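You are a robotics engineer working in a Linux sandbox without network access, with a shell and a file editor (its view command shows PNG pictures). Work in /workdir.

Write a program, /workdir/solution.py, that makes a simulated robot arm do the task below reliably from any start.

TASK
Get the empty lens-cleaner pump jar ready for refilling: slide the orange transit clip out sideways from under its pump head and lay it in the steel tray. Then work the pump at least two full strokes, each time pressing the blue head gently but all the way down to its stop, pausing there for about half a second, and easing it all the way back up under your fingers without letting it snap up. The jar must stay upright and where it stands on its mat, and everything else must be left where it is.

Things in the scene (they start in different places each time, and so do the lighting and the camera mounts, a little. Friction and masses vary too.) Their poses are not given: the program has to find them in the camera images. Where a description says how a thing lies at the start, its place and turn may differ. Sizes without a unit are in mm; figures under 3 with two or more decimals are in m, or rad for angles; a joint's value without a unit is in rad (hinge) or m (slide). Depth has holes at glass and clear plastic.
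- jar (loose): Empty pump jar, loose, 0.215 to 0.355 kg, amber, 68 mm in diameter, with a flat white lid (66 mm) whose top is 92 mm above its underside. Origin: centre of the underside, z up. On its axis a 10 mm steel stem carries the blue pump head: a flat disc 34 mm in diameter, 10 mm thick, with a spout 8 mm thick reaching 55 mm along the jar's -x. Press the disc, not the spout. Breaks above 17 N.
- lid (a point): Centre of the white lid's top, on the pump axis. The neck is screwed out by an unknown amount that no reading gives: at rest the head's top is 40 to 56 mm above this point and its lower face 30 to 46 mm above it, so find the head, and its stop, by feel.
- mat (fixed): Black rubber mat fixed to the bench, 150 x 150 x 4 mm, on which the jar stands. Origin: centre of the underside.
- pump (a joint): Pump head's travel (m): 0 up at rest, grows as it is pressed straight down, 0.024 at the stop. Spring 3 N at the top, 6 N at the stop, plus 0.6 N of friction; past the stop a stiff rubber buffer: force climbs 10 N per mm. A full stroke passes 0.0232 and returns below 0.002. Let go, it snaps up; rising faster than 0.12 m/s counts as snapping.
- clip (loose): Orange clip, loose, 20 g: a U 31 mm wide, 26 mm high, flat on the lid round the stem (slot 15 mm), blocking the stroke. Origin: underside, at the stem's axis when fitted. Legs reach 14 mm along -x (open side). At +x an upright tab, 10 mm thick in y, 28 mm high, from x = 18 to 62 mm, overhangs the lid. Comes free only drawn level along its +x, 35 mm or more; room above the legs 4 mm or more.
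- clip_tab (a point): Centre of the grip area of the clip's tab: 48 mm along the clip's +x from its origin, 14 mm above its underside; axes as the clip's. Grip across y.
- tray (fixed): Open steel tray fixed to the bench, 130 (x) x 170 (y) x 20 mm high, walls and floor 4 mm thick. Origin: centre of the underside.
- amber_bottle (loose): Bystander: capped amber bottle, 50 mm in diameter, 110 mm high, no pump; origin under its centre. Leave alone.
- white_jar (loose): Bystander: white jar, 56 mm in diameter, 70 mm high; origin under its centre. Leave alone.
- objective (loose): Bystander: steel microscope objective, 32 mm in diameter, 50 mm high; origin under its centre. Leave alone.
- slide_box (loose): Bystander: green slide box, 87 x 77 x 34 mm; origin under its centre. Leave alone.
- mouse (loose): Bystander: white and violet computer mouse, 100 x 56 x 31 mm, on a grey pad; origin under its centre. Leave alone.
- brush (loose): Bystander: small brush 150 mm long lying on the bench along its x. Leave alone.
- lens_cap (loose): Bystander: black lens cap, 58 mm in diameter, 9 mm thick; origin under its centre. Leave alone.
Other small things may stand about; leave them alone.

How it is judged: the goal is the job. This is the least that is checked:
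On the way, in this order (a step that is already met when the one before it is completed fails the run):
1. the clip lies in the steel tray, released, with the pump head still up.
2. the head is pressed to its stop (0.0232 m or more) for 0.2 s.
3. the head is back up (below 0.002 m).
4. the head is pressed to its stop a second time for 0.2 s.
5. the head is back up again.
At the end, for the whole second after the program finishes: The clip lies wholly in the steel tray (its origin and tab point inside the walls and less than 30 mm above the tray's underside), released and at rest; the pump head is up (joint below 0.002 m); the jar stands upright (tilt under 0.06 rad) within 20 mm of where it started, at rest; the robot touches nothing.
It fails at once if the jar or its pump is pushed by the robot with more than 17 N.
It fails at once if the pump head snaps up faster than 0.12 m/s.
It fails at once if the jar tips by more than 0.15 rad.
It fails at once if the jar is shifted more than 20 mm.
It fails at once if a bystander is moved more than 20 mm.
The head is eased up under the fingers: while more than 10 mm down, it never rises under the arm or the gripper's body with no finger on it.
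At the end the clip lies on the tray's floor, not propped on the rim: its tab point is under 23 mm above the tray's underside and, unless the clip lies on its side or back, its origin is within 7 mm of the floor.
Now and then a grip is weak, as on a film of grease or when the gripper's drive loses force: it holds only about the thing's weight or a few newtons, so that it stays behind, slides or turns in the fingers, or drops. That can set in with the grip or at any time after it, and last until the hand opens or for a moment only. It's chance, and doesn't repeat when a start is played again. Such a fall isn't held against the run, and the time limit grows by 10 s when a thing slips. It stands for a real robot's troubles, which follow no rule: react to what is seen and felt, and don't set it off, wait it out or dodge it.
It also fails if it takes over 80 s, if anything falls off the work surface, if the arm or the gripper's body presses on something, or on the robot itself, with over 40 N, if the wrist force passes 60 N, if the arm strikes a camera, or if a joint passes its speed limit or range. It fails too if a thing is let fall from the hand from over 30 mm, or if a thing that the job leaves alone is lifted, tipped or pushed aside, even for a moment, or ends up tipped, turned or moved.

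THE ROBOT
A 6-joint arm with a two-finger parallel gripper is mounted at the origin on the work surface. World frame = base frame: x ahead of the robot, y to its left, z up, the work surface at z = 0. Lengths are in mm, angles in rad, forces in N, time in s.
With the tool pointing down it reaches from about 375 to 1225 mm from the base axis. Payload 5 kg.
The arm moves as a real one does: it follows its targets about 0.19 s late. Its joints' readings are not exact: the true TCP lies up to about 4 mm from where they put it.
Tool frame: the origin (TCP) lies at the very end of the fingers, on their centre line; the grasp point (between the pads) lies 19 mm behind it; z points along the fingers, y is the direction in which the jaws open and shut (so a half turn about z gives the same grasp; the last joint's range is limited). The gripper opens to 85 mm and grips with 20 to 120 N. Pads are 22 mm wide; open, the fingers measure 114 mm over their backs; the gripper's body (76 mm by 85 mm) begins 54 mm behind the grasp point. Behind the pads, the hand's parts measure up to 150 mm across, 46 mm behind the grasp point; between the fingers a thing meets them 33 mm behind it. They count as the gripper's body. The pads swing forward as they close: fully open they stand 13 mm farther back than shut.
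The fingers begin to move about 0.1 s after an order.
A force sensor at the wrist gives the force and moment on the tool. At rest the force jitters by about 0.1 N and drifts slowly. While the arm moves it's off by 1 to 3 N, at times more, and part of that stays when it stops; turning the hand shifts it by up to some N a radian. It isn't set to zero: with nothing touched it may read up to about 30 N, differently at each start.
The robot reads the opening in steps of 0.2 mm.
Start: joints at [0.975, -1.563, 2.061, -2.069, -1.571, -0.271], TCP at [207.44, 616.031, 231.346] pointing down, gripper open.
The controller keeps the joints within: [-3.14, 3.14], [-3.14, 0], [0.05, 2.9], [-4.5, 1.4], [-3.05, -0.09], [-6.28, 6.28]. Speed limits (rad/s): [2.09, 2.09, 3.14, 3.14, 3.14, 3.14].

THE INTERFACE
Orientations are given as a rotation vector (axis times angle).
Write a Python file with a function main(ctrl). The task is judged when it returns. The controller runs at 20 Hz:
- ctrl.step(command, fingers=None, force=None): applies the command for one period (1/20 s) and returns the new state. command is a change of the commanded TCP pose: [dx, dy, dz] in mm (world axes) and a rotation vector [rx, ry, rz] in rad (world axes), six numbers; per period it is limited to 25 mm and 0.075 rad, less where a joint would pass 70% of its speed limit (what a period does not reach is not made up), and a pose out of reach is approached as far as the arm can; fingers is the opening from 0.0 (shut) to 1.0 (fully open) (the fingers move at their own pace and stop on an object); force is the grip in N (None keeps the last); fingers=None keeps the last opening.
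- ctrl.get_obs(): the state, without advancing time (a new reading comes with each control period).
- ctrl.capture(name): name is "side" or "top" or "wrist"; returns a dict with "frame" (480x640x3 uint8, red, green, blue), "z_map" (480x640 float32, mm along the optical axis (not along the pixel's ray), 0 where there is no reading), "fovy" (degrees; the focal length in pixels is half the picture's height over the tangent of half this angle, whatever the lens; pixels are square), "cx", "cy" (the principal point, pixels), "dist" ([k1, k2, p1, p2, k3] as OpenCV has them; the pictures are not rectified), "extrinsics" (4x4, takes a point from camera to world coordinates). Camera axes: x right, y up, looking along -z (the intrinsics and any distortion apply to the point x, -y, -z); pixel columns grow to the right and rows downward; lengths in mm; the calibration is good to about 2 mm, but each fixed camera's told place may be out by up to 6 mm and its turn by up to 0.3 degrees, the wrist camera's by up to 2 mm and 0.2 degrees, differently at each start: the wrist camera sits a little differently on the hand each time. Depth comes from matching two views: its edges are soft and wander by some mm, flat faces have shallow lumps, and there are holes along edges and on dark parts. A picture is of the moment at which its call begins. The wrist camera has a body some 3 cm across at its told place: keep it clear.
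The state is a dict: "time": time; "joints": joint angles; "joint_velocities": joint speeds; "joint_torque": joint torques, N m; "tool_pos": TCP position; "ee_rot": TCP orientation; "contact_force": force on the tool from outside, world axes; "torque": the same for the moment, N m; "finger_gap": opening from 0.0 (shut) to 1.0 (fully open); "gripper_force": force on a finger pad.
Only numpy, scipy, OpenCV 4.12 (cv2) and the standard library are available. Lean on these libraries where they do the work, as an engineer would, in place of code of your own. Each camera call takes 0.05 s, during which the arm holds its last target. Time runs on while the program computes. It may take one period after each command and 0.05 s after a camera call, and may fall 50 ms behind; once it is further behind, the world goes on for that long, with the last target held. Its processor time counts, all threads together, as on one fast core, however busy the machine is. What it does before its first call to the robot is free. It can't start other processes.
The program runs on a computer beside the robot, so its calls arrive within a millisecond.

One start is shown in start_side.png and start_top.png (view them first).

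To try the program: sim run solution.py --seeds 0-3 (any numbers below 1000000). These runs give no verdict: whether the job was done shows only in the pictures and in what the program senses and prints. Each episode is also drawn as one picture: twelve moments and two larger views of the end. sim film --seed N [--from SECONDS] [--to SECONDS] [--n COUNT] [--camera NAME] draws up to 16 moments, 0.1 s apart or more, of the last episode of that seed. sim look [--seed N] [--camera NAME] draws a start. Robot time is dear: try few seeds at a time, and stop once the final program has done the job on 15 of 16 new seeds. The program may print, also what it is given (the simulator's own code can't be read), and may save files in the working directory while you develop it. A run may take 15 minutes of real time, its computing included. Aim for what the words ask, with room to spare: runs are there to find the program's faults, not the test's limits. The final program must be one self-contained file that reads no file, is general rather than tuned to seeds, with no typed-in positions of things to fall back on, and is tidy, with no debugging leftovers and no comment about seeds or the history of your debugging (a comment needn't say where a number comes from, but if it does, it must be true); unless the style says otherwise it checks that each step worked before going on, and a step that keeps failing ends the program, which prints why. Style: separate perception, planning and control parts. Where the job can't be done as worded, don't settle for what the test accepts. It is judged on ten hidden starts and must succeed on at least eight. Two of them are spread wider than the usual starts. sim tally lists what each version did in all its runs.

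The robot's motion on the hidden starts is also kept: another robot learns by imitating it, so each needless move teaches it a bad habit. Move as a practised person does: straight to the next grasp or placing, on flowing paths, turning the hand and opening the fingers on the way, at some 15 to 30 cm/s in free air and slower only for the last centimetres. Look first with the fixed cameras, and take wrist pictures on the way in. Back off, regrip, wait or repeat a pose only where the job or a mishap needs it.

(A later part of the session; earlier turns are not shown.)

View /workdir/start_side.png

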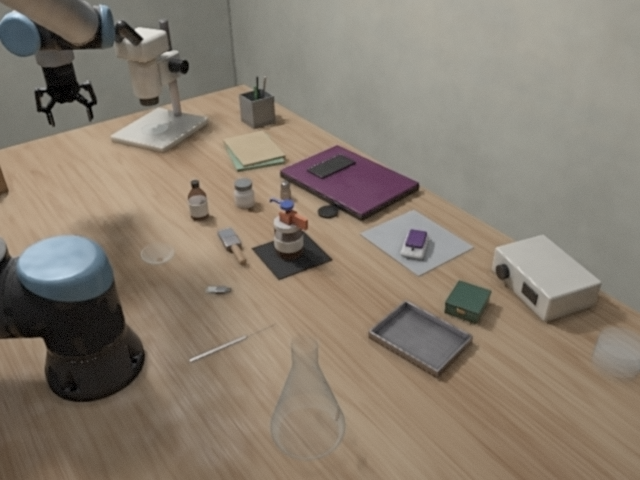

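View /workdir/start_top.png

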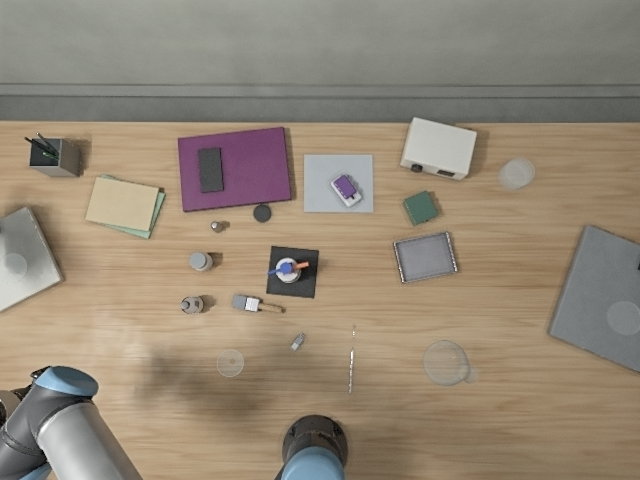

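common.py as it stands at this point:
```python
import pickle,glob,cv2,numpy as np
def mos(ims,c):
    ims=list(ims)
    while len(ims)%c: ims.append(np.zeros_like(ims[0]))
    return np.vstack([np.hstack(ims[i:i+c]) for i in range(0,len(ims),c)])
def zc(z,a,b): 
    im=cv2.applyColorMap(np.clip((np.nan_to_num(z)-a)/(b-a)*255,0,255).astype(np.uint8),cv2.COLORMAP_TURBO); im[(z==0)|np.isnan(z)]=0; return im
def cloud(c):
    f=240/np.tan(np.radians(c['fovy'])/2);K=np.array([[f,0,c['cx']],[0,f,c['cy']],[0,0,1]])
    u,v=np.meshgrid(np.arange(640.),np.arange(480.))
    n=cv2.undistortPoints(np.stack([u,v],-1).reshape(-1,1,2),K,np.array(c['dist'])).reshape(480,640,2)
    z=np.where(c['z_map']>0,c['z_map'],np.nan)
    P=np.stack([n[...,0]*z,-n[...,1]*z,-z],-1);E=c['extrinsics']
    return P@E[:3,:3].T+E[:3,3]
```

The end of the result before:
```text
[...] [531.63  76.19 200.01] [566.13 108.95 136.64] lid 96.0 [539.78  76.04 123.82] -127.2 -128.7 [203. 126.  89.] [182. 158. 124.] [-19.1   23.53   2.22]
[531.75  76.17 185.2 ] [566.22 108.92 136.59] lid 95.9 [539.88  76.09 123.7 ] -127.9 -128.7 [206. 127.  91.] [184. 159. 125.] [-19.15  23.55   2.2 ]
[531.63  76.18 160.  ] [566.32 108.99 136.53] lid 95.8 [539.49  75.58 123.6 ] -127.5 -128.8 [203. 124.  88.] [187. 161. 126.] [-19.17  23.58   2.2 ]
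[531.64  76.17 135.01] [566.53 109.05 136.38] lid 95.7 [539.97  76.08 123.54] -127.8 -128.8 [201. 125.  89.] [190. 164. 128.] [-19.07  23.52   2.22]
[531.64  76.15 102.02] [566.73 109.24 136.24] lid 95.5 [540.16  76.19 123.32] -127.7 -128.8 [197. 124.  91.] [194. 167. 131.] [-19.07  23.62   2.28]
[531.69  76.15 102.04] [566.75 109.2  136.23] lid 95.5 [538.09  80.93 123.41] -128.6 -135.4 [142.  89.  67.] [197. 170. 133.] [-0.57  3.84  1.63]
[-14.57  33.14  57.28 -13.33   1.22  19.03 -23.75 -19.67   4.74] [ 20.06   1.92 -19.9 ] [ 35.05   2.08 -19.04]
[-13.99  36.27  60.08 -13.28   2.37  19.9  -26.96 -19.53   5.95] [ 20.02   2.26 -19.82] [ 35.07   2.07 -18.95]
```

```bash
cd /workdir; cat > solution.py <<'E'
"""Draw the transit clip out of the pump jar, lay it in the tray and work the pump twice.

Units are mm, rad, N and s.  A hand pose is [x, y, z, yaw, pitch, roll], with all angles zero
for fingers pointing down and the wrist camera towards +x.  A clip pose is a 4x4 matrix.
"""
import itertools
from collections import deque, namedtuple

import cv2
import numpy as np
from scipy.optimize import least_squares
from scipy.spatial import cKDTree
from scipy.spatial.transform import Rotation

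cv2.setNumThreads(1)

# ---------------------------------------------------------------------------- known sizes

PERIOD = 0.05
MAX_OPENING = 85.0
LID_Z = 96.0
JAR_RADIUS = 34.0
HEAD_RADIUS = 17.0
SPOUT_LENGTH = 55.0
STROKE = 24.0
BUFFER_STIFFNESS = 10.0
TRAY_HALF = np.array([65.0, 85.0])
TRAY_WALL = 4.0
TRAY_RIM_Z = 20.0

# The clip in its own frame, as (low corner, high corner): two legs, their bridge, the tab.
CLIP_BOXES = np.array([[[-14, -15.5, 0], [18, -7.5, 26]],
                       [[-14, 7.5, 0], [18, 15.5, 26]],
                       [[8, -15.5, 0], [18, 15.5, 26]],
                       [[18, -5, 0], [62, 5, 28]]])
CLIP_CORNERS = np.array([c for box in CLIP_BOXES for c in itertools.product(*box.T)])
CLIP_CORE = np.array([p for low, high in CLIP_BOXES for p in itertools.product(
    *np.linspace(low + 2.5, high - 2.5, 3).T)])
CLIP_MIDDLE = np.array([24.0, 0.0, 14.0])
CLIP_HALF_LENGTH = 38.0
TAB_POINT = np.array([48.0, 0.0, 14.0])
TAB_THICKNESS = 10.0

UP = np.array([0.0, 0.0, 1.0])
FINGERS_DOWN = np.diag([1.0, -1.0, -1.0])

Tray = namedtuple("Tray", "centre yaw")
Grasp = namedtuple("Grasp", "pose width opening")
Leg = namedtuple("Leg", "pose speed")


class Failure(Exception):
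    """A step of the job could not be done."""


# ---------------------------------------------------------------------------- geometry

def frame(rotation, origin):
    matrix = np.eye(4)
    matrix[:3, :3], matrix[:3, 3] = rotation, origin
    return matrix


def transform(matrix, points):
    return points @ matrix[:3, :3].T + matrix[:3, 3]


def into(matrix, points):
    """World points as seen from the frame `matrix`."""
    return (points - matrix[:3, 3]) @ matrix[:3, :3]


def hand_frame(pose):
    return frame(Rotation.from_euler("ZYX", pose[3:]).as_matrix() @ FINGERS_DOWN, pose[:3])


def shifted(pose, offset):
    return np.r_[pose[:3] + offset, pose[3:]]


def at_height(pose, z):
    return np.r_[pose[:2], z, pose[3:]]


def nearest_turn(angle, reference):
    return reference + (angle - reference + np.pi) % (2 * np.pi) - np.pi


def heading(vector):
    return np.arctan2(vector[1], vector[0])


def unit(vector):
    return vector / max(np.linalg.norm(vector), 1e-9)


def flat_distance(points, centre):
    return np.hypot(points[..., 0] - centre[0], points[..., 1] - centre[1])


def box_distance(points, boxes):
    """Signed distance from points to a union of axis-aligned boxes."""
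    excess = np.abs(points[..., None, :] - boxes.mean(1)) - (boxes[:, 1] - boxes[:, 0]) / 2
    outside = np.linalg.norm(np.maximum(excess, 0), axis=-1)
    return (outside + np.minimum(excess.max(-1), 0)).min(-1)


def tray_coordinates(tray, points):
    rotation = Rotation.from_euler("z", tray.yaw).as_matrix()
    return into(frame(rotation, np.r_[tray.centre, 0]), points)


# ---------------------------------------------------------------------------- perception

class View:
    """One picture, with the world point behind each pixel (NaN where there is no depth)."""

    _rays = {}

    def __init__(self, name, shot, correction=(0.0, 0.0, 0.0)):
        self.rgb, self.depth = shot["frame"], shot["z_map"]
        height, width = self.depth.shape
        self.focal = height / 2 / np.tan(np.radians(shot["fovy"]) / 2)
        self.matrix = np.array([[self.focal, 0, shot["cx"]], [0, self.focal, shot["cy"]], [0, 0, 1]])
        self.dist = np.asarray(shot["dist"], float)
        extrinsics = np.asarray(shot["extrinsics"])
        self.pose = frame(extrinsics[:3, :3] * [1, -1, -1], extrinsics[:3, 3] + correction)
        self.origin = self.pose[:3, 3]
        if name not in self._rays:
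            pixels = np.dstack(np.meshgrid(np.arange(width), np.arange(height))).astype(np.float32)
            flat = cv2.undistortPoints(pixels.reshape(-1, 1, 2), self.matrix, self.dist)
            self._rays[name] = np.dstack([flat.reshape(height, width, 2),
                                          np.ones((height, width), np.float32)])
        self.rays = self._rays[name]
        depth = np.where(self.depth > 0, self.depth, np.float32(np.nan))
        self.xyz = cv2.transform(self.rays * depth[..., None], self.pose[:3])
        self.z = self.xyz[..., 2]

    def on_plane(self, mask, z):
        """Where the rays of the masked pixels meet the level plane at height z."""
        rays = self.rays[mask] @ self.pose[:3, :3].T
        return self.origin + rays * ((z - self.origin[2]) / rays[:, 2:])

    def seen_through(self, points):
        """Share of the points at which the camera sees empty space."""
        local = into(self.pose, points)
        pixels = cv2.projectPoints(local, np.zeros(3), np.zeros(3), self.matrix, self.dist)[0]
        u, v = np.clip(pixels[:, 0], 0, np.array(self.depth.shape[::-1]) - 1).astype(int).T
        return np.mean(self.depth[v, u] > local[:, 2] + 4)

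    def plane_maps(self, corner, cell, size, z):
        """Maps for cv2.remap that show the plane at height z on a grid (columns x, rows y)."""
        axes = np.column_stack([[cell, 0, 0], [0, cell, 0], np.r_[corner, z] - self.origin])
        homography = np.linalg.inv(self.pose[:3, :3].T @ axes)
        return cv2.initUndistortRectifyMap(self.matrix, self.dist, None, homography, size, cv2.CV_32FC1)

    def points(self, stride):
        points = self.xyz[::stride, ::stride].reshape(-1, 3)
        return points[np.isfinite(points[:, 2])]


def bench_height(view):
    z = view.points(6)[:, 2]
    return float(np.median(z[np.abs(z) < 15]))


def bench_redness(view):
    """Red over green of the bench: the reference for telling orange under this light."""
    colours = view.rgb[::6, ::6][np.abs(view.z[::6, ::6]) < 15].astype(float) + 1
    return float(np.median(colours[:, 0] / colours[:, 1]))


def orange_mask(view, redness):
    red, green, blue = cv2.split(view.rgb)
    return (red > np.float32(1.14 * redness) * green) & (green > blue) & (red > 55)


def blue_mask(view):
    return cv2.inRange(cv2.cvtColor(view.rgb, cv2.COLOR_RGB2HSV), (100, 65, 35), (124, 255, 255)) > 0


def blobs(mask, least_area):
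    """The connected parts of a mask, largest first."""
    _, labels, stats, _ = cv2.connectedComponentsWithStats(mask.astype(np.uint8))
    areas = stats[1:, cv2.CC_STAT_AREA]
    return (labels == i + 1 for i in np.argsort(-areas) if areas[i] >= least_area)


def wrist_camera_offset(view, hand, gap):
    """The wrist camera's mounting error along the jaws, from where it sees the open pads."""
    x, y, z = into(hand, view.points(1)).T
    pads = (np.abs(x) < 7) & (z > -35) & (z < -15) & (np.abs(np.abs(y) - gap / 2) < 5)
    faces = [y[pads & (side * y > 0)] for side in (-1, 1)]
    if min(map(len, faces)) < 30:
        return 0.0
    return float(np.mean([np.median(face) for face in faces]))


def find_head(view, tolerance):
    """Centre of the pump head's top, or None unless a disc of its size is seen."""
    blue = blue_mask(view)
    raised = blue & (view.z > LID_Z + 20) & (view.z < LID_Z + 75)
    raised = cv2.morphologyEx(raised.view(np.uint8), cv2.MORPH_CLOSE, np.ones((5, 5), np.uint8))
    if not raised.any():
        return None
    outline = (raised > 0) | (blue & (cv2.dilate(raised, np.ones((7, 7), np.uint8)) > 0))
    inset = cv2.distanceTransform(np.pad(outline, 1).view(np.uint8), cv2.DIST_L2, 5)[1:-1, 1:-1]
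    core = (inset > 0.55 * inset.max()) & np.isfinite(view.z)
    if not core.any():
        return None
    radius = inset.max() * np.median(view.depth[core]) / view.focal
    if abs(radius / HEAD_RADIUS - 1) > tolerance:
        return None
    top = float(np.median(view.z[core]))
    return np.r_[view.on_plane(core, top - 3).mean(0)[:2], top]


def head_height(view, head):
    """Height of the head's top, which may be partly hidden, or None."""
    points = view.xyz[blue_mask(view)]
    points = points[flat_distance(points, head) < HEAD_RADIUS - 3]
    return float(np.median(points[:, 2])) if len(points) > 30 else None


def find_fitted_clip(view, head, redness):
    """Pose of the clip while it sits round the stem, from the top face of its tab, or None."""
    points = view.xyz[orange_mask(view, redness)]
    radius = flat_distance(points, head)
    points = points[(radius > 26) & (radius < 68) & (points[:, 2] > LID_Z) & (points[:, 2] < LID_Z + 45)]
    if len(points) < 8:
        return None
    top = np.median(points[points[:, 2] >= np.median(points[:, 2]), 2])
    tab = points[points[:, 2] > top - 4]
    rotation = Rotation.from_euler("z", heading(tab.mean(0) - head)).as_matrix()
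    return frame(rotation, np.r_[head[:2], top - CLIP_BOXES[-1, 1, 2]])


def find_tray(view):
    """Match a grey rectangle with a raised rim against the bench as seen from above."""
    cell, corner, size = 4.0, np.array([200.0, -720.0]), (190, 360)
    maps = view.plane_maps(corner, cell, size, TRAY_RIM_Z - 5)
    saturation = cv2.cvtColor(cv2.remap(view.rgb, *maps, cv2.INTER_LINEAR), cv2.COLOR_RGB2HSV)[..., 1]
    grey = (saturation < 0.6 * np.median(saturation)).astype(np.float32)
    height = cv2.remap(np.clip(np.nan_to_num(view.z), -5, 15), *maps, cv2.INTER_LINEAR)
    x, y = np.meshgrid(*[np.arange(-32, 33) * cell] * 2)

    best_score, best = 0.9, None
    for yaw in np.radians(np.arange(-90, 90, 7.5)):
        beyond = np.maximum(np.abs(x * np.cos(yaw) + y * np.sin(yaw)) - TRAY_HALF[0],
                            np.abs(y * np.cos(yaw) - x * np.sin(yaw)) - TRAY_HALF[1])
        inside, rim, within, around = (
            band / np.float32(band.sum()) for band in
            ((beyond > low) & (beyond <= high) for low, high in ((-99, 0), (-6, 2), (-22, -10), (4, 16))))
        ridge = cv2.filter2D(height, -1, rim - (within + around) / 2)
        score = cv2.filter2D(grey, -1, inside - around) + np.minimum(ridge, 6) / 8
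        _, peak, _, place = cv2.minMaxLoc(score)
        if peak > best_score:
            best_score, best = peak, Tray(corner + cell * np.array(place), yaw)
    return best


def tray_floor(view, tray):
    """Height of the tray's floor, or None if too little of it is seen."""
    points = tray_coordinates(tray, view.points(5))
    floor = points[(np.abs(points[:, :2]) < TRAY_HALF - 18).all(1) & (np.abs(points[:, 2] - TRAY_WALL) < 7)]
    return float(np.median(floor[:, 2])) if len(floor) > 60 else None


def find_obstacles(view, head):
    """Points on what stands about the jar; holes in the depth are taken for glassware."""
    points = view.points(2)
    points = points[(points[:, 2] > 12) & (points[:, 2] < 200)]
    _, labels, stats, _ = cv2.connectedComponentsWithStats((view.depth <= 0).view(np.uint8))
    holes = (stats[:, cv2.CC_STAT_AREA] >= 30)[labels] & (labels > 0)
    glass = view.on_plane(holes, 40.0)[::4] + 40 * UP
    return np.vstack([points[flat_distance(points, head) > 75], glass[flat_distance(glass, head) > 110]])


def clip_points(view, mask):
    """An even sample of the masked points, without the soft edges of the depth."""
    inner = cv2.erode(mask.astype(np.uint8), np.ones((3, 3), np.uint8)) > 0
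    points = view.xyz[inner]
    points = points[np.isfinite(points[:, 2])]
    return points[np.linspace(0, len(points) - 1, min(len(points), 160)).astype(int)]


def clip_misfit(view, points, clip):
    """Near 0 if the clip at this pose explains the picture, 1 or more if it does not at all."""
    stray = np.mean(np.abs(box_distance(into(clip, points), CLIP_BOXES)) > 3.0)
    return stray + view.seen_through(transform(clip, CLIP_CORE))


def fit_clip(view, points, rotations):
    """Fit the clip's shape to points, starting from the likeliest of the given rotations."""
    sight = Rotation.align_vectors([unit(points.mean(0) - view.origin)], [UP])[0].as_matrix()
    low, high = np.percentile(points @ sight, [1, 99], axis=0)
    corners = np.einsum("cj,nij->nci", CLIP_CORNERS, rotations) @ sight
    origins = (low + high) / 2 - (corners.min(1) + corners.max(1)) / 2
    origins[:, 2] = low[2] - corners.min(1)[:, 2]
    origins = origins @ sight.T
    local = (points[::3] - origins[:, None]) @ rotations
    rough = np.minimum(np.abs(box_distance(local, CLIP_BOXES)), 8).mean(1)

    fits = []
    for i in np.argsort(rough)[:6]:
        middle = origins[i] + rotations[i] @ CLIP_MIDDLE

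        def moved(step):
            rotation = cv2.Rodrigues(step[3:] / CLIP_HALF_LENGTH)[0] @ rotations[i]
            return frame(rotation, middle + step[:3] - rotation @ CLIP_MIDDLE)

        def residuals(step):
            return np.r_[box_distance(into(moved(step), points), CLIP_BOXES), 0.1 * step]

        result = least_squares(residuals, np.zeros(6), loss="soft_l1", max_nfev=15)
        clip = moved(result.x)
        fits.append((clip_misfit(view, points, clip) + 0.2 * result.cost / len(points), clip))
    return min(fits, key=lambda fit: fit[0])


RESTING_ROTATIONS = Rotation.from_euler("ZYX", list(itertools.product(
    range(0, 360, 15), (-90, -60, -35, -15, 0, 15, 35, 60, 90), (0, 90))), degrees=True).as_matrix()
TURNS_IN_JAWS = Rotation.from_euler("y", np.arange(-120, 121, 10)[:, None], degrees=True).as_matrix()


def clip_pixels(view, head, redness):
    """Orange pixels that stand off the bench and are not on the amber jar."""
    mask = orange_mask(view, redness) & (view.z > 4)
    points = view.xyz[mask]
    mask[mask] = (flat_distance(points, head) > JAR_RADIUS + 3) | (points[:, 2] > LID_Z + 3)
    return mask


def clip_points_near(view, head, redness, place):
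    mask = clip_pixels(view, head, redness)
    mask[mask] = np.linalg.norm(view.xyz[mask] - place, axis=1) < 85
    return clip_points(view, mask)


def find_loose_clip(view, head, redness):
    """Pose of the clip wherever it lies in a wrist picture, or None."""
    mask = clip_pixels(view, head, redness)
    joined = cv2.dilate(mask.view(np.uint8), np.ones((9, 9), np.uint8))
    for blob in itertools.islice(blobs(joined, 500), 3):
        points = clip_points(view, mask & blob)
        if len(points) >= 80:
            misfit, clip = fit_clip(view, points, RESTING_ROTATIONS)
            if misfit < 0.4:
                return clip
    return None


def find_new_orange(view, earlier, redness):
    """Rough place of something orange that a fixed camera did not see there earlier, or None."""
    old = cv2.dilate(orange_mask(earlier, redness).view(np.uint8), np.ones((3, 3), np.uint8)) > 0
    fresh = orange_mask(view, redness) & ~old & (view.z > 5) & (view.z < LID_Z + 40)
    blob = next(blobs(fresh, 10), None)
    return None if blob is None else np.median(view.xyz[blob], axis=0)


# ---------------------------------------------------------------------------- planning

TRAVEL_SPEED = 270.0
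NEAR_SPEED = 140.0
FINE_SPEED = 60.0
FEEL_SPEED = 11.0
CREEP_SPEED = 2.5
STROKE_SPEED = 40.0
LOOK_Z = 195.0
CLEARANCE = 25.0
GRIP_DEPTH = 9.0            # of the finger tips beyond the point gripped
BASE_KEEP_OUT = 420.0


def jar_points(head, spout_heading):
    """Points on the jar, its head and its spout."""
    ring = np.array([[np.cos(a), np.sin(a), 0] for a in np.arange(0, 2 * np.pi, 0.15)])
    axis = np.r_[head[:2], 0]
    spout = np.array([np.cos(spout_heading), np.sin(spout_heading), 0])
    return np.vstack([axis + JAR_RADIUS * ring + z * UP for z in np.linspace(6, LID_Z, 16)]
                     + [head + HEAD_RADIUS * ring - z * UP for z in (0, 10)]
                     + [head + np.linspace(0, SPOUT_LENGTH, 12)[:, None] * spout])


def highest_near(obstacles, places, radius):
    near = cKDTree(obstacles[:, :2], balanced_tree=False).query_ball_point(places, radius)
    return np.array([obstacles[found, 2].max(initial=0.0) for found in near])


def plan_route(start, goal, obstacles, load=None):
    """Legs of the shortest way over the obstacles; `load` is the held clip's corners from the TCP."""
    length = flat_distance(goal, start)
    shares = np.linspace(0, 1, int(length / 12) + 2)
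    poses = start + shares[:, None] * (goal - start)
    centre, radius, hang = np.zeros(2), 32.0, 0.0
    if load is not None:
        centre, radius = (load.min(0) + load.max(0))[:2] / 2, 45.0
        hang = max(0.0, -load[:, 2].min())
    near = obstacles[flat_distance(obstacles, (start + goal) / 2) < length / 2 + 110]
    if len(near):
        under_tips = highest_near(near, poses[:, :2] + centre, radius) + CLEARANCE + hang
        under_hand = highest_near(near, poses[:, :2], 75.0) - 30
        poses[:, 2] = np.maximum.reduce([poses[:, 2], under_tips, under_hand])
    legs, i = [Leg(poses[0], TRAVEL_SPEED)], 0
    while i < len(poses) - 1:
        slopes = (poses[i + 1:, 2] - poses[i, 2]) / (shares[i + 1:] - shares[i])
        i += 1 + np.flatnonzero(slopes > slopes.max() - 1e-6)[-1]
        legs.append(Leg(poses[i], TRAVEL_SPEED))
    return legs + [Leg(goal, NEAR_SPEED)]


def plan_approach(start, grasp):
    """From the start to just above the tab, slowing where the wrist camera gets its view."""
    above = at_height(grasp.pose, LOOK_Z)
    slow_from = shifted(above, 55 * unit(start[:3] - above[:3]))
    legs = [Leg(slow_from, TRAVEL_SPEED), Leg(above, NEAR_SPEED), Leg(shifted(grasp.pose, 45 * UP), NEAR_SPEED)]
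    way = slow_from - start
    closest = start + np.clip(-start[:2] @ way[:2] / (way[:2] @ way[:2]), 0, 1) * way
    if np.linalg.norm(closest[:2]) < BASE_KEEP_OUT:
        legs.insert(0, Leg(np.r_[BASE_KEEP_OUT * unit(closest[:2]), closest[2:]], TRAVEL_SPEED))
    return legs


def plan_descent(grasp, run_in):
    """Along the fingers on to a grasp, slower for the last centimetres."""
    back = -hand_frame(grasp.pose)[:3, 2]
    return [Leg(shifted(grasp.pose, run_in * back), NEAR_SPEED),
            Leg(shifted(grasp.pose, 12 * back), NEAR_SPEED), Leg(grasp.pose, FINE_SPEED)]


def is_on_jar(clip, head):
    corners = transform(clip, CLIP_CORNERS)
    return bool(((flat_distance(corners, head) < JAR_RADIUS + 4) & (corners[:, 2] > LID_Z - 5)).any())


def plan_tab_grasp(clip, yaw_now):
    """Across the tab of a clip that is on the jar, with the camera over the jar."""
    tip = transform(clip, TAB_POINT) - GRIP_DEPTH * UP
    return Grasp(np.r_[tip, nearest_turn(heading(-clip[:3, 0]), yaw_now), 0, 0], TAB_THICKNESS, 42.0)


def hand_boxes(opening):
    """The hand in the tool frame, with a little to spare: fingers, links, body and camera."""
    half = opening / 2
    return np.array([[[-13, half - 2, -40], [13, half + 15, 1]],
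                     [[-13, -half - 15, -40], [13, 2 - half, 1]],
                     [[-22, -half - 30, -60], [22, half + 30, -38]],
                     [[-24, -72, -130], [24, 72, -58]],
                     [[-46, -46, -300], [46, 46, -70]],
                     [[0, -36, -180], [96, 26, -116]]])


def finger_tips(pose, opening):
    reach = opening / 2 + 8
    return transform(hand_frame(pose), np.array(list(itertools.product((-11, 11), (-reach, reach), (0,)))))


def plan_pickup(clip, surroundings, yaw_now):
    """The plainest grasp of a fallen clip at which the hand is clear of everything, or None."""
    ground = max(transform(clip, CLIP_CORNERS)[:, 2].min(), 0.0)
    surroundings = surroundings[(surroundings[:, 2] > ground + 5)
                                & (flat_distance(surroundings, clip[:3, 3]) < 220)]
    surroundings = surroundings[box_distance(into(clip, surroundings), CLIP_BOXES) > 6]
    across = 1 if abs(clip[2, 1]) < 0.7 else 2
    options = []
    for (along, box, cost), side, pitch, roll, play in itertools.product(
            ((44, 3, 0.0), (33, 3, 0.2), (51, 3, 0.3), (5, 2, 0.5)), (-1, 1),
            (0, -0.3, 0.3, -0.6, 0.6), (0, -0.2, 0.2, -0.4, 0.4), (24, 12)):
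        yaw = nearest_turn(heading(clip[:3, across]) + side * np.pi / 2, yaw_now)
        hides_clip = np.cos(yaw - heading(clip[:3, 0])) > 0 and abs(clip[2, 0]) < 0.7
        cost += 0.3 * abs(yaw - yaw_now) + 0.5 * hides_clip + abs(pitch) + 3 * abs(roll) + 0.3 * (play < 20)
        width = np.ptp(CLIP_BOXES[box, :, across])
        options.append((cost, along, yaw, pitch, roll, width, width + play))
    for _, along, yaw, pitch, roll, width, opening in sorted(options):
        grip = transform(clip, np.array([along, 0, TAB_POINT[2]]))
        pose = np.r_[grip, yaw, pitch, roll]
        forward = hand_frame(pose)[:3, 2]
        room = finger_tips(pose, opening)[:, 2].min() - ground - 3
        depth = min(GRIP_DEPTH, room / -forward[2])
        pose = shifted(pose, depth * forward)
        if depth < -3 or (clip[2, 0] * (along - CLIP_MIDDLE[0]) < -14):
            continue
        local = into(hand_frame(pose), surroundings)
        if sum(((local > low) & (local < high)).all(1).sum() for low, high in hand_boxes(opening)) < 3:
            return Grasp(pose, width, opening)
    return None


def plan_draw(pose, clip, head):
    """Along the clip's own +x, just off the lid, until its legs are well past the jar."""
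    way = clip[:3, 0] + 0.02 * clip[:3, 2]
    drawn = (clip[:2, 3] - head[:2]) @ unit(way[:2])
    return [Leg(shifted(pose, max(length - drawn, 0) * way), speed)
            for length, speed in ((30, FINE_SPEED), (66, 100.0))]


def plan_laying(pose, held, tray, floor):
    """Hand poses that lay the held clip in the middle of the tray.

    The first one brings its lowest edge to the floor.  If it hangs askew in the fingers, the
    others roll the hand about that edge, so that the clip is lowered and not dropped.
    """
    pose = np.r_[pose[:5], 0.0]
    clip = hand_frame(pose) @ held
    corners = transform(clip, CLIP_CORNERS)
    rising = clip[:3, 0] * np.copysign(1, clip[2, 0])
    ahead = np.array([np.cos(pose[3]), np.sin(pose[3]), 0])
    ahead *= np.copysign(1, rising @ ahead)
    slope = np.arcsin(min(rising[2], 1.0))
    edge = transform(clip, CLIP_MIDDLE) - CLIP_HALF_LENGTH * rising + 13 * np.sin(slope) * ahead
    edge[2] = corners[:, 2].min()
    pivot = np.r_[tray.centre, floor] - CLIP_HALF_LENGTH * ahead
    poses = [shifted(pose, pivot - edge)]
    if slope > 0.25:
        sense = np.cos(heading(ahead) - pose[3])
        turn = np.clip(pose[4] + sense * slope, -0.8, 0.8) - pose[4]
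        jaw = np.array([-np.sin(pose[3]), np.cos(pose[3]), 0])
        for angle in np.linspace(0, turn, 6)[1:]:
            tip = pivot + Rotation.from_rotvec(angle * jaw).apply(poses[0][:3] - pivot)
            poses.append(np.r_[tip, pose[3], pose[4] + angle, 0.0])
    return [shifted(p, max(0.0, floor + 1.5 - finger_tips(p, 0)[:, 2].min()) * UP) for p in poses]


def lies_in_tray(clip, tray, floor):
    corners = tray_coordinates(tray, transform(clip, CLIP_CORNERS))
    return bool((np.abs(corners[:, :2]) < TRAY_HALF).all() and corners[:, 2].max() < floor + 39
                and transform(clip, TAB_POINT)[2] < floor + 18)


# ---------------------------------------------------------------------------- control

class Arm:
    """Runs a lead point along straight legs and commands a smoothed copy of it."""

    SMOOTHING = np.hanning(10)[1:-1] / np.hanning(10).sum()
    TURN_SPEED = 1.0
    MAX_SHIFT, MAX_TURN = 24.5, 0.07

    def __init__(self, ctrl):
        self.ctrl = ctrl
        self.obs = ctrl.get_obs()
        self.opening = MAX_OPENING
        self.grip_force = 30.0
        self.sent = self.hand
        self.lead = np.zeros(6)
        self.halt()

    @property
    def position(self):
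        return np.array(self.obs["tool_pos"])

    @property
    def hand(self):
        return frame(Rotation.from_rotvec(self.obs["ee_rot"]).as_matrix(), self.position)

    @property
    def pose(self):
        yaw, pitch, roll = Rotation.from_matrix(self.hand[:3, :3] @ FINGERS_DOWN).as_euler("ZYX")
        return np.r_[self.position, nearest_turn(yaw, self.lead[3]), pitch, roll]

    @property
    def gap(self):
        return self.obs["finger_gap"] * MAX_OPENING

    @property
    def push(self):
        """Upward force on the tool, the sensor's offset included."""
        return self.obs["contact_force"][2]

    def halt(self, pose=None):
        """Drop the rest of the path and stay at `pose`, by default where the hand is."""
        self.lead = self.pose if pose is None else pose
        self.trail = deque([self.lead] * len(self.SMOOTHING), len(self.SMOOTHING))
        self.legs = deque()

    def follow(self, legs):
        """Replace the rest of the path, without stopping."""
        self.legs = deque(legs)

    def _advance(self):
        left = PERIOD
        while self.legs and left > 0:
            pose, speed = self.legs[0]
            way = pose - self.lead
            needed = max(np.linalg.norm(way[:3]) / speed, np.linalg.norm(way[3:]) / self.TURN_SPEED)
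            self.lead = self.legs.popleft().pose if needed <= left else self.lead + way * left / needed
            left -= needed
        self.trail.append(self.lead)

    def tick(self):
        self._advance()
        target = hand_frame(self.SMOOTHING @ np.array(self.trail))
        shift = target[:3, 3] - self.sent[:3, 3]
        turn = Rotation.from_matrix(target[:3, :3] @ self.sent[:3, :3].T).as_rotvec()
        share = 1 / max(1, np.linalg.norm(shift) / self.MAX_SHIFT, np.linalg.norm(turn) / self.MAX_TURN)
        shift, turn = share * shift, share * turn
        self.sent = frame(Rotation.from_rotvec(turn).as_matrix() @ self.sent[:3, :3], self.sent[:3, 3] + shift)
        self.obs = self.ctrl.step(np.r_[shift, turn], self.opening / MAX_OPENING, self.grip_force)

    def moving(self, tolerance=0.6):
        """Yields after each period until the hand has reached the end of its path."""
        late = 0
        while late < 20:
            self.tick()
            yield
            late = 0 if self.legs else late + 1
            error = self.pose - self.lead
            if late >= 4 and np.linalg.norm(error[:3]) + 100 * np.linalg.norm(error[3:]) < tolerance:
                return

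    def move(self, legs, tolerance=0.6):
        """Follow legs to their end, making up for what the controller did not carry out."""
        self.follow(legs)
        for _ in range(3):
            for _ in self.moving(tolerance):
                pass
            if np.linalg.norm(self.position - self.lead[:3]) < tolerance + 1:
                return
            self.sent = self.hand
        raise Failure("the arm does not reach its target")

    def wait(self, seconds):
        for _ in range(round(seconds / PERIOD)):
            self.tick()

    def set_fingers(self, opening):
        """Move the fingers until they arrive or stop on something."""
        self.opening = opening
        for period in range(30):
            before = self.gap
            self.tick()
            if abs(self.gap - opening) < 3 or (period >= 4 and abs(self.gap - before) < 0.3):
                return

    def capture(self, name):
        """A picture and the hand's frame at its moment; the path keeps its time meanwhile."""
        self.obs = self.ctrl.get_obs()
        shot = self.ctrl.capture(name)
        self._advance()
        return shot, self.hand


# ---------------------------------------------------------------------------- the job

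class Job:
    CLIP_ATTEMPTS = 5
    TOUCH_FORCE = 1.6
    STOP_FORCE = 2.5            # held against the buffer, over the spring's force
    PUMP_FORCE_LIMIT = 13.0

    def __init__(self, ctrl):
        self.arm = Arm(ctrl)
        self.camera_offset = 0.0
        self.floor = TRAY_WALL

    def run(self):
        clip = self.survey()
        self.stow_clip(clip)
        self.work_pump()

    # Looking

    def look(self):
        shot, self.hand_at_look = self.arm.capture("wrist")
        return View("wrist", shot, -self.camera_offset * self.hand_at_look[:3, 1])

    def survey(self):
        """Find the jar, the clip and the tray from the top camera, and check the wrist camera."""
        wrist = self.look()
        self.camera_offset = wrist_camera_offset(wrist, self.hand_at_look, self.arm.gap)
        self.redness = bench_redness(wrist)
        self.first_shots = {"side": self.arm.capture("side")[0]}
        for _ in range(3):
            shot = self.first_shots["top"] = self.arm.capture("top")[0]
            top = View("top", shot, -bench_height(View("top", shot)) * UP)
            self.head, self.tray = find_head(top, 0.45), find_tray(top)
            clip = None if self.head is None else find_fitted_clip(top, self.head, bench_redness(top))
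            if clip is not None and self.tray is not None:
                self.spout_heading = heading(-clip[:3, 0])
                self.clutter = find_obstacles(top, self.head)
                return clip
        raise Failure("the top camera does not show the " + ("jar's head and clip" if clip is None else "tray"))

    def obstacles(self):
        return np.vstack([self.clutter, jar_points(self.head, self.spout_heading)])

    def update_head(self, view):
        head = find_head(view, 0.1)
        if head is not None:
            self.head = head

    def update_floor(self, view):
        floor = tray_floor(view, self.tray)
        if floor is not None:
            self.floor = floor

    def search_clip(self):
        """After a mishap: rise, find the clip, and return its pose with the picture of it."""
        arm = self.arm
        arm.opening = 60.0
        raised = at_height(arm.lead, LOOK_Z)
        arm.move([Leg(at_height(arm.lead, min(arm.lead[2] + 60, LOOK_Z)), NEAR_SPEED),
                  Leg(np.r_[raised[:4], 0, 0], TRAVEL_SPEED)], 3.0)
        for _ in range(4):
            view = self.look()
            self.update_head(view)
            self.update_floor(view)
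            clip = find_loose_clip(view, self.head, self.redness)
            if clip is not None:
                place = transform(clip, CLIP_MIDDLE)
                x, y, _ = into(self.hand_at_look, place)
                if 5 < x < 170 and abs(y) < 130:
                    return clip, view
            else:
                place = self.spot_clip()
            ahead = arm.hand[:3, 0]
            if place is None:
                goal = shifted(arm.lead, 60 * UP - 70 * ahead)
            else:
                goal = np.r_[place[:2] - 50 * ahead[:2], LOOK_Z, arm.lead[3:]]
            arm.move([Leg(goal, TRAVEL_SPEED)], 3.0)
        raise Failure("the clip slipped away and cannot be found")

    def spot_clip(self):
        for name in ("top", "side"):
            view = View(name, self.arm.capture(name)[0])
            place = find_new_orange(view, View(name, self.first_shots[name]), bench_redness(view))
            if place is not None:
                return place
        return None

    # The clip

    def stow_clip(self, clip):
        clip, grasp = self.reach_fitted_clip(clip)
        for _ in range(self.CLIP_ATTEMPTS):
            if self.grip(grasp):
                laid = self.carry_to_tray(np.linalg.inv(self.arm.hand) @ clip, grasp.width)
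                if laid is not None and self.leave_tray(laid):
                    return
            print("the clip is not where it should be: looking for it")
            self.arm.halt()
            self.arm.set_fingers(grasp.opening)
            clip, view = self.search_clip()
            if lies_in_tray(clip, self.tray, self.floor):
                self.arm.follow(self.route_to_head(self.arm.lead))
                return
            grasp = self.reach_loose_clip(clip, view)
        raise Failure("the clip could not be laid in the tray")

    def reach_fitted_clip(self, rough):
        """Go to the tab, correcting the aim from a wrist picture taken on the way in."""
        arm = self.arm
        grasp = plan_tab_grasp(rough, arm.lead[3])
        arm.opening = grasp.opening
        arm.follow(plan_approach(arm.lead, grasp))
        for _ in arm.moving():
            if flat_distance(arm.position, grasp.pose) > 25:
                continue
            view = self.look()
            head = find_head(view, 0.1)
            clip = None if head is None else find_fitted_clip(view, head, self.redness)
            if clip is not None and abs(clip[2, 3] - LID_Z) < 8:
                break
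        else:
            raise Failure("the wrist camera does not show the clip on the jar")
        top_camera_error = head[:2] - self.head[:2]
        self.tray = self.tray._replace(centre=self.tray.centre + top_camera_error)
        self.clutter = self.clutter + np.r_[top_camera_error, 0]
        self.head, self.floor = head, TRAY_WALL + clip[2, 3] - LID_Z
        grasp = plan_tab_grasp(clip, arm.lead[3])
        arm.move(plan_descent(grasp, max(arm.lead[2] - grasp.pose[2] - 20, 25)))
        return clip, grasp

    def reach_loose_clip(self, clip, view):
        arm = self.arm
        if is_on_jar(clip, self.head):
            grasp = plan_tab_grasp(clip, arm.lead[3])
        else:
            seen = view.points(3)
            around = np.vstack([seen[seen[:, 2] < LOOK_Z - 25], jar_points(self.head, self.spout_heading)])
            grasp = plan_pickup(clip, around, arm.lead[3])
            if grasp is None:
                raise Failure("the clip lies where the hand cannot get at it without a collision")
        arm.opening = grasp.opening
        run_in = (LOOK_Z - 20 - grasp.pose[2]) / -hand_frame(grasp.pose)[2, 2]
        arm.move(plan_descent(grasp, run_in))
        return grasp

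    def grip(self, grasp):
        self.arm.set_fingers(0.0)
        return abs(self.arm.gap - grasp.width) < 4

    def check_hold(self, held):
        """The clip's pose in the hand as the wrist camera sees it: `held` itself if unchanged."""
        view = self.look()
        self.update_floor(view)
        hand = self.hand_at_look
        points = clip_points_near(view, self.head, self.redness, hand[:3, 3])
        if len(points) < 40 or clip_misfit(view, points, hand @ held) < 0.35:
            return held
        self.arm.halt(self.arm.pose * 0.5 + self.arm.trail[0] * 0.5)
        self.arm.wait(0.4)
        view = self.look()
        hand = self.hand_at_look
        points = clip_points_near(view, self.head, self.redness, hand[:3, 3])
        if len(points) < 40:
            return held.copy()
        misfit, clip = fit_clip(view, points, hand[:3, :3] @ TURNS_IN_JAWS @ held[:3, :3])
        return np.linalg.inv(hand) @ clip if misfit < 0.5 else held.copy()

    def plan_carry(self, held):
        """Legs from where the clip is held to a little above the tray's floor."""
        pose = self.arm.lead
        clip = hand_frame(pose) @ held
        if is_on_jar(clip, self.head):
            legs = plan_draw(pose, clip, self.head)
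        else:
            lift = max(0.0, TRAY_RIM_Z + 15 - transform(clip, CLIP_CORNERS)[:, 2].min())
            legs = [Leg(shifted(pose, -lift * hand_frame(pose)[:3, 2]), NEAR_SPEED)]
        touch = plan_laying(pose, held, self.tray, self.floor)[0]
        load = transform(clip, CLIP_CORNERS) - pose[:3]
        legs += plan_route(legs[-1].pose, shifted(touch, 45 * UP), self.obstacles(), load)
        return legs + [Leg(shifted(touch, 8 * UP), NEAR_SPEED)]

    def carry_to_tray(self, held, width):
        """Take the gripped clip to the tray and let go; returns its pose there, None if lost."""
        arm = self.arm
        for checks_left in (3, 2, 1, 0):
            legs = self.plan_carry(held)
            arm.follow(legs)
            looked_at, checked = arm.position, held
            next_look = 45.0
            for _ in arm.moving(2.0):
                if arm.gap < width - 5:
                    return None
                over_tray = flat_distance(arm.position, legs[-1].pose) < 25
                if checks_left and (over_tray or np.linalg.norm(arm.position - looked_at) > next_look):
                    looked_at, next_look, checked = arm.position, 130.0, self.check_hold(held)
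                if over_tray or checked is not held:
                    break
            if checked is held:
                return self.lay_down(held, width)
            print("the clip has moved in the fingers")
            held = checked

    def lay_down(self, held, width):
        arm = self.arm
        touch, *roll = plan_laying(arm.lead, held, self.tray, self.floor)
        arm.follow([leg for leg in arm.legs if leg.pose[2] > touch[2] + 20]
                   + [Leg(shifted(touch, 3 * UP), NEAR_SPEED), Leg(shifted(touch, -4 * UP), FEEL_SPEED)])
        recent = deque([arm.push], 6)
        for _ in arm.moving():
            if arm.gap < width - 5:
                return None
            threshold = self.TOUCH_FORCE if arm.position[2] < touch[2] + 4 else 6.0
            if arm.push - np.median(recent) > threshold:
                break
            recent.append(arm.push)
        arm.halt(at_height(touch, arm.position[2] + 0.2))
        if roll:
            lift = max(arm.lead[2] - touch[2], 0.0)
            arm.follow([Leg(shifted(pose, lift * UP), FINE_SPEED) for pose in roll])
            for _ in arm.moving():
                if arm.push - np.median(recent) > 12:
                    arm.halt()
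                    break
        laid = hand_frame(arm.lead) @ held
        arm.set_fingers(width + 18)
        return laid

    def leave_tray(self, laid):
        """Set off for the pump; True if a picture on the way shows the clip lying in the tray."""
        arm = self.arm
        start = arm.lead
        clear = shifted(start, -45 * hand_frame(start)[:3, 2])
        arm.follow([Leg(clear, NEAR_SPEED)] + self.route_to_head(clear))
        for _ in arm.moving():
            if arm.position[2] > start[2] + 22:
                break
        view = self.look()
        points = clip_points_near(view, self.head, self.redness, transform(laid, CLIP_MIDDLE))
        return (len(points) >= 40 and clip_misfit(view, points, laid) < 0.5
                and lies_in_tray(laid, self.tray, self.floor))

    # The pump

    def over_head(self, height):
        return np.r_[self.head + height * UP, self.arm.lead[3], 0, 0]

    def route_to_head(self, start):
        return plan_route(start, self.over_head(CLEARANCE + 5), self.obstacles())

    def work_pump(self):
        arm = self.arm
        arm.opening = 0.0
        arm.legs.append(Leg(self.over_head(12), FINE_SPEED))
        for _ in arm.moving():
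            if flat_distance(arm.position, self.head) < 70:
                break
        self.update_head(self.look())
        top, unloaded = self.feel_for_head()
        stop = self.press_to_stop(top - STROKE + 1.3, top, unloaded)
        top = stop + STROKE
        self.ease_up(top + 1.5, unloaded)
        self.press_to_stop(stop + 0.3, top, unloaded)
        self.ease_up(top + 1.5, unloaded, Leg(self.over_head(40), NEAR_SPEED))
        height = head_height(self.look(), self.head)
        if height is None or height < self.head[2] - 2:
            raise Failure("the pump head is not seen back up")

    def feel_for_head(self):
        """Come down on the head; returns the TCP's height at the touch and the force before it."""
        arm = self.arm
        legs = [leg for leg in arm.legs if flat_distance(leg.pose, self.head) > 15]
        if arm.lead[2] > self.head[2] + CLEARANCE:
            legs.append(Leg(self.over_head(CLEARANCE + 5), NEAR_SPEED))
        arm.follow(legs + [Leg(self.over_head(5), 100.0), Leg(self.over_head(-8), FEEL_SPEED)])
        recent, last_z = deque([arm.push], 7), arm.position[2]
        for _ in arm.moving():
            if arm.position[2] < self.head[2] + 5 and arm.push - np.median(recent) > self.TOUCH_FORCE:
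                return last_z, float(np.median(recent))
            recent.append(arm.push)
            last_z = arm.position[2]
        self.back_off("the pump head was not felt where it was seen")

    def press_to_stop(self, slow_from, top, unloaded):
        """Press until the buffer is felt and pause there; returns the stop's height."""
        arm = self.arm
        arm.follow([Leg(at_height(arm.lead, slow_from), STROKE_SPEED),
                    Leg(at_height(arm.lead, top - STROKE - 6), CREEP_SPEED)])
        loads = []
        for _ in arm.moving():
            if arm.push - unloaded > self.PUMP_FORCE_LIMIT:
                self.back_off("the pump head is blocked")
            if arm.position[2] > top - STROKE + 6:
                continue
            if len(loads) >= 3 and arm.push - np.median(loads[-8:]) > self.TOUCH_FORCE:
                break
            loads.append(arm.push)
        else:
            self.back_off("the pump's stop was not felt")
        spring = np.median(loads[-8:])
        stop = arm.position[2] + (arm.push - spring) / BUFFER_STIFFNESS
        arm.halt(at_height(arm.lead, stop - 1.5 * self.STOP_FORCE / BUFFER_STIFFNESS))
        arm.wait(0.45)
        if arm.push - spring < 0.8:
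            self.back_off("the pump head does not rest on its stop")
        return stop

    def ease_up(self, z, unloaded, *then):
        self.arm.move([Leg(at_height(self.arm.lead, z), STROKE_SPEED), *then], 1.0)

    def back_off(self, reason):
        """Let the head up slowly, then give up."""
        self.arm.halt()
        self.arm.move([Leg(self.over_head(15), STROKE_SPEED)], 1.0)
        raise Failure(reason)


def main(ctrl):
    try:
        Job(ctrl).run()
    except Failure as failure:
        print("stopped:", failure)
    else:
        print("done: the clip is in the tray and the pump has made two full strokes")
E
cat > off.py <<'E'
from common import *
import solution as S, time
np.set_printoptions(precision=2,suppress=True,linewidth=200)
for f in sorted(glob.glob('d/s_*.pkl')):
    d=pickle.load(open(f,'rb'));t=time.time()
    top=S.View('top',d['top'],-S.bench_height(S.View('top',d['top']))*S.UP)
    h=S.find_head(top,.45);t1=time.time();tr=S.find_tray(top);t2=time.time();c=S.find_fitted_clip(top,h,S.bench_redness(top));ob=S.find_obstacles(top,h)
    w=S.View('wrist',d['wrist']);o=d['obs'];H=S.frame(S.Rotation.from_rotvec(o['ee_rot']).as_matrix(),o['tool_pos'])
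    print(h,tr,np.degrees(S.heading(c[:3,0])).round(1),c[2,3].round(1),len(ob),round(S.wrist_camera_offset(w,H,85),2),round(S.bench_redness(w),3),round(S.bench_redness(top),3),np.array([t1-t,t2-t1,time.time()-t2]))
for f in sorted(glob.glob('d/a_*.pkl')):
    d=pickle.load(open(f,'rb'))
    for o,c in d['pics']:
        t=time.time();w=S.View('wrist',c);h=S.find_head(w,.1)
        if h is None: print(None);continue
        cl=S.find_fitted_clip(w,h,1.2);t1=time.time();hh=h
        lo=S.find_loose_clip(w,h,1.2)
        print(h,np.degrees(S.heading(cl[:3,0])).round(1),cl[2,3].round(1),round(t1-t,3),None if lo is None else (lo[:3,3],S.Rotation.from_matrix(lo[:3,:3]).as_euler('ZYX',degrees=True)),round(time.time()-t1,2))
E
OMP_NUM_THREADS=1 python3 off.py
```

```text
[484.75 226.91 143.7 ] Tray(centre=array([ 556., -212.]), yaw=np.float64(-0.2617993877991494)) -66.3 91.7 10231 0.24 1.193 1.156 [0.11 0.34 0.1 ]
[585.4  -66.72 146.61] Tray(centre=array([ 512., -256.]), yaw=np.float64(-0.1308996938995747)) -117.4 90.1 10383 1.74 1.202 1.155 [0.02 0.29 0.04]
[560.68 145.85 145.52] Tray(centre=array([ 516., -348.]), yaw=np.float64(0.2617993877991494)) -94.0 92.7 10274 2.26 1.233 1.192 [0.01 0.33 0.05]
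[585.27  10.2  139.43] Tray(centre=array([ 480., -364.]), yaw=np.float64(0.2617993877991494)) -144.0 91.9 9946 1.96 1.229 1.177 [0.02 0.37 0.06]
[534.71 189.76 147.52] Tray(centre=array([ 528., -168.]), yaw=np.float64(0.2617993877991494)) -112.5 91.5 10232 1.71 1.209 1.176 [0.02 0.29 0.04]
[509.87 120.65 146.85] Tray(centre=array([ 456., -196.]), yaw=np.float64(-0.39269908169872414)) -103.7 94.4 14768 2.4 1.188 1.161 [0.02 0.32 0.05]
[565.3  112.78 138.04] Tray(centre=array([ 532., -164.]), yaw=np.float64(0.0)) -131.3 90.5 10241 2.12 1.169 1.143 [0.02 0.26 0.04]
Traceback (most recent call last):
  File "/workdir/off.py", line 9, in <module>
    print(h,tr,np.degrees(S.heading(c[:3,0])).round(1),c[2,3].round(1),len(ob),round(S.wrist_camera_offset(w,H,85),2),round(S.bench_redness(w),3),round(S.bench_redness(top),3),np.array([t1-t,t2-t1,time.time()-t2]))
                                    ~^^^^^^
TypeError: 'NoneType' object is not subscriptable
```

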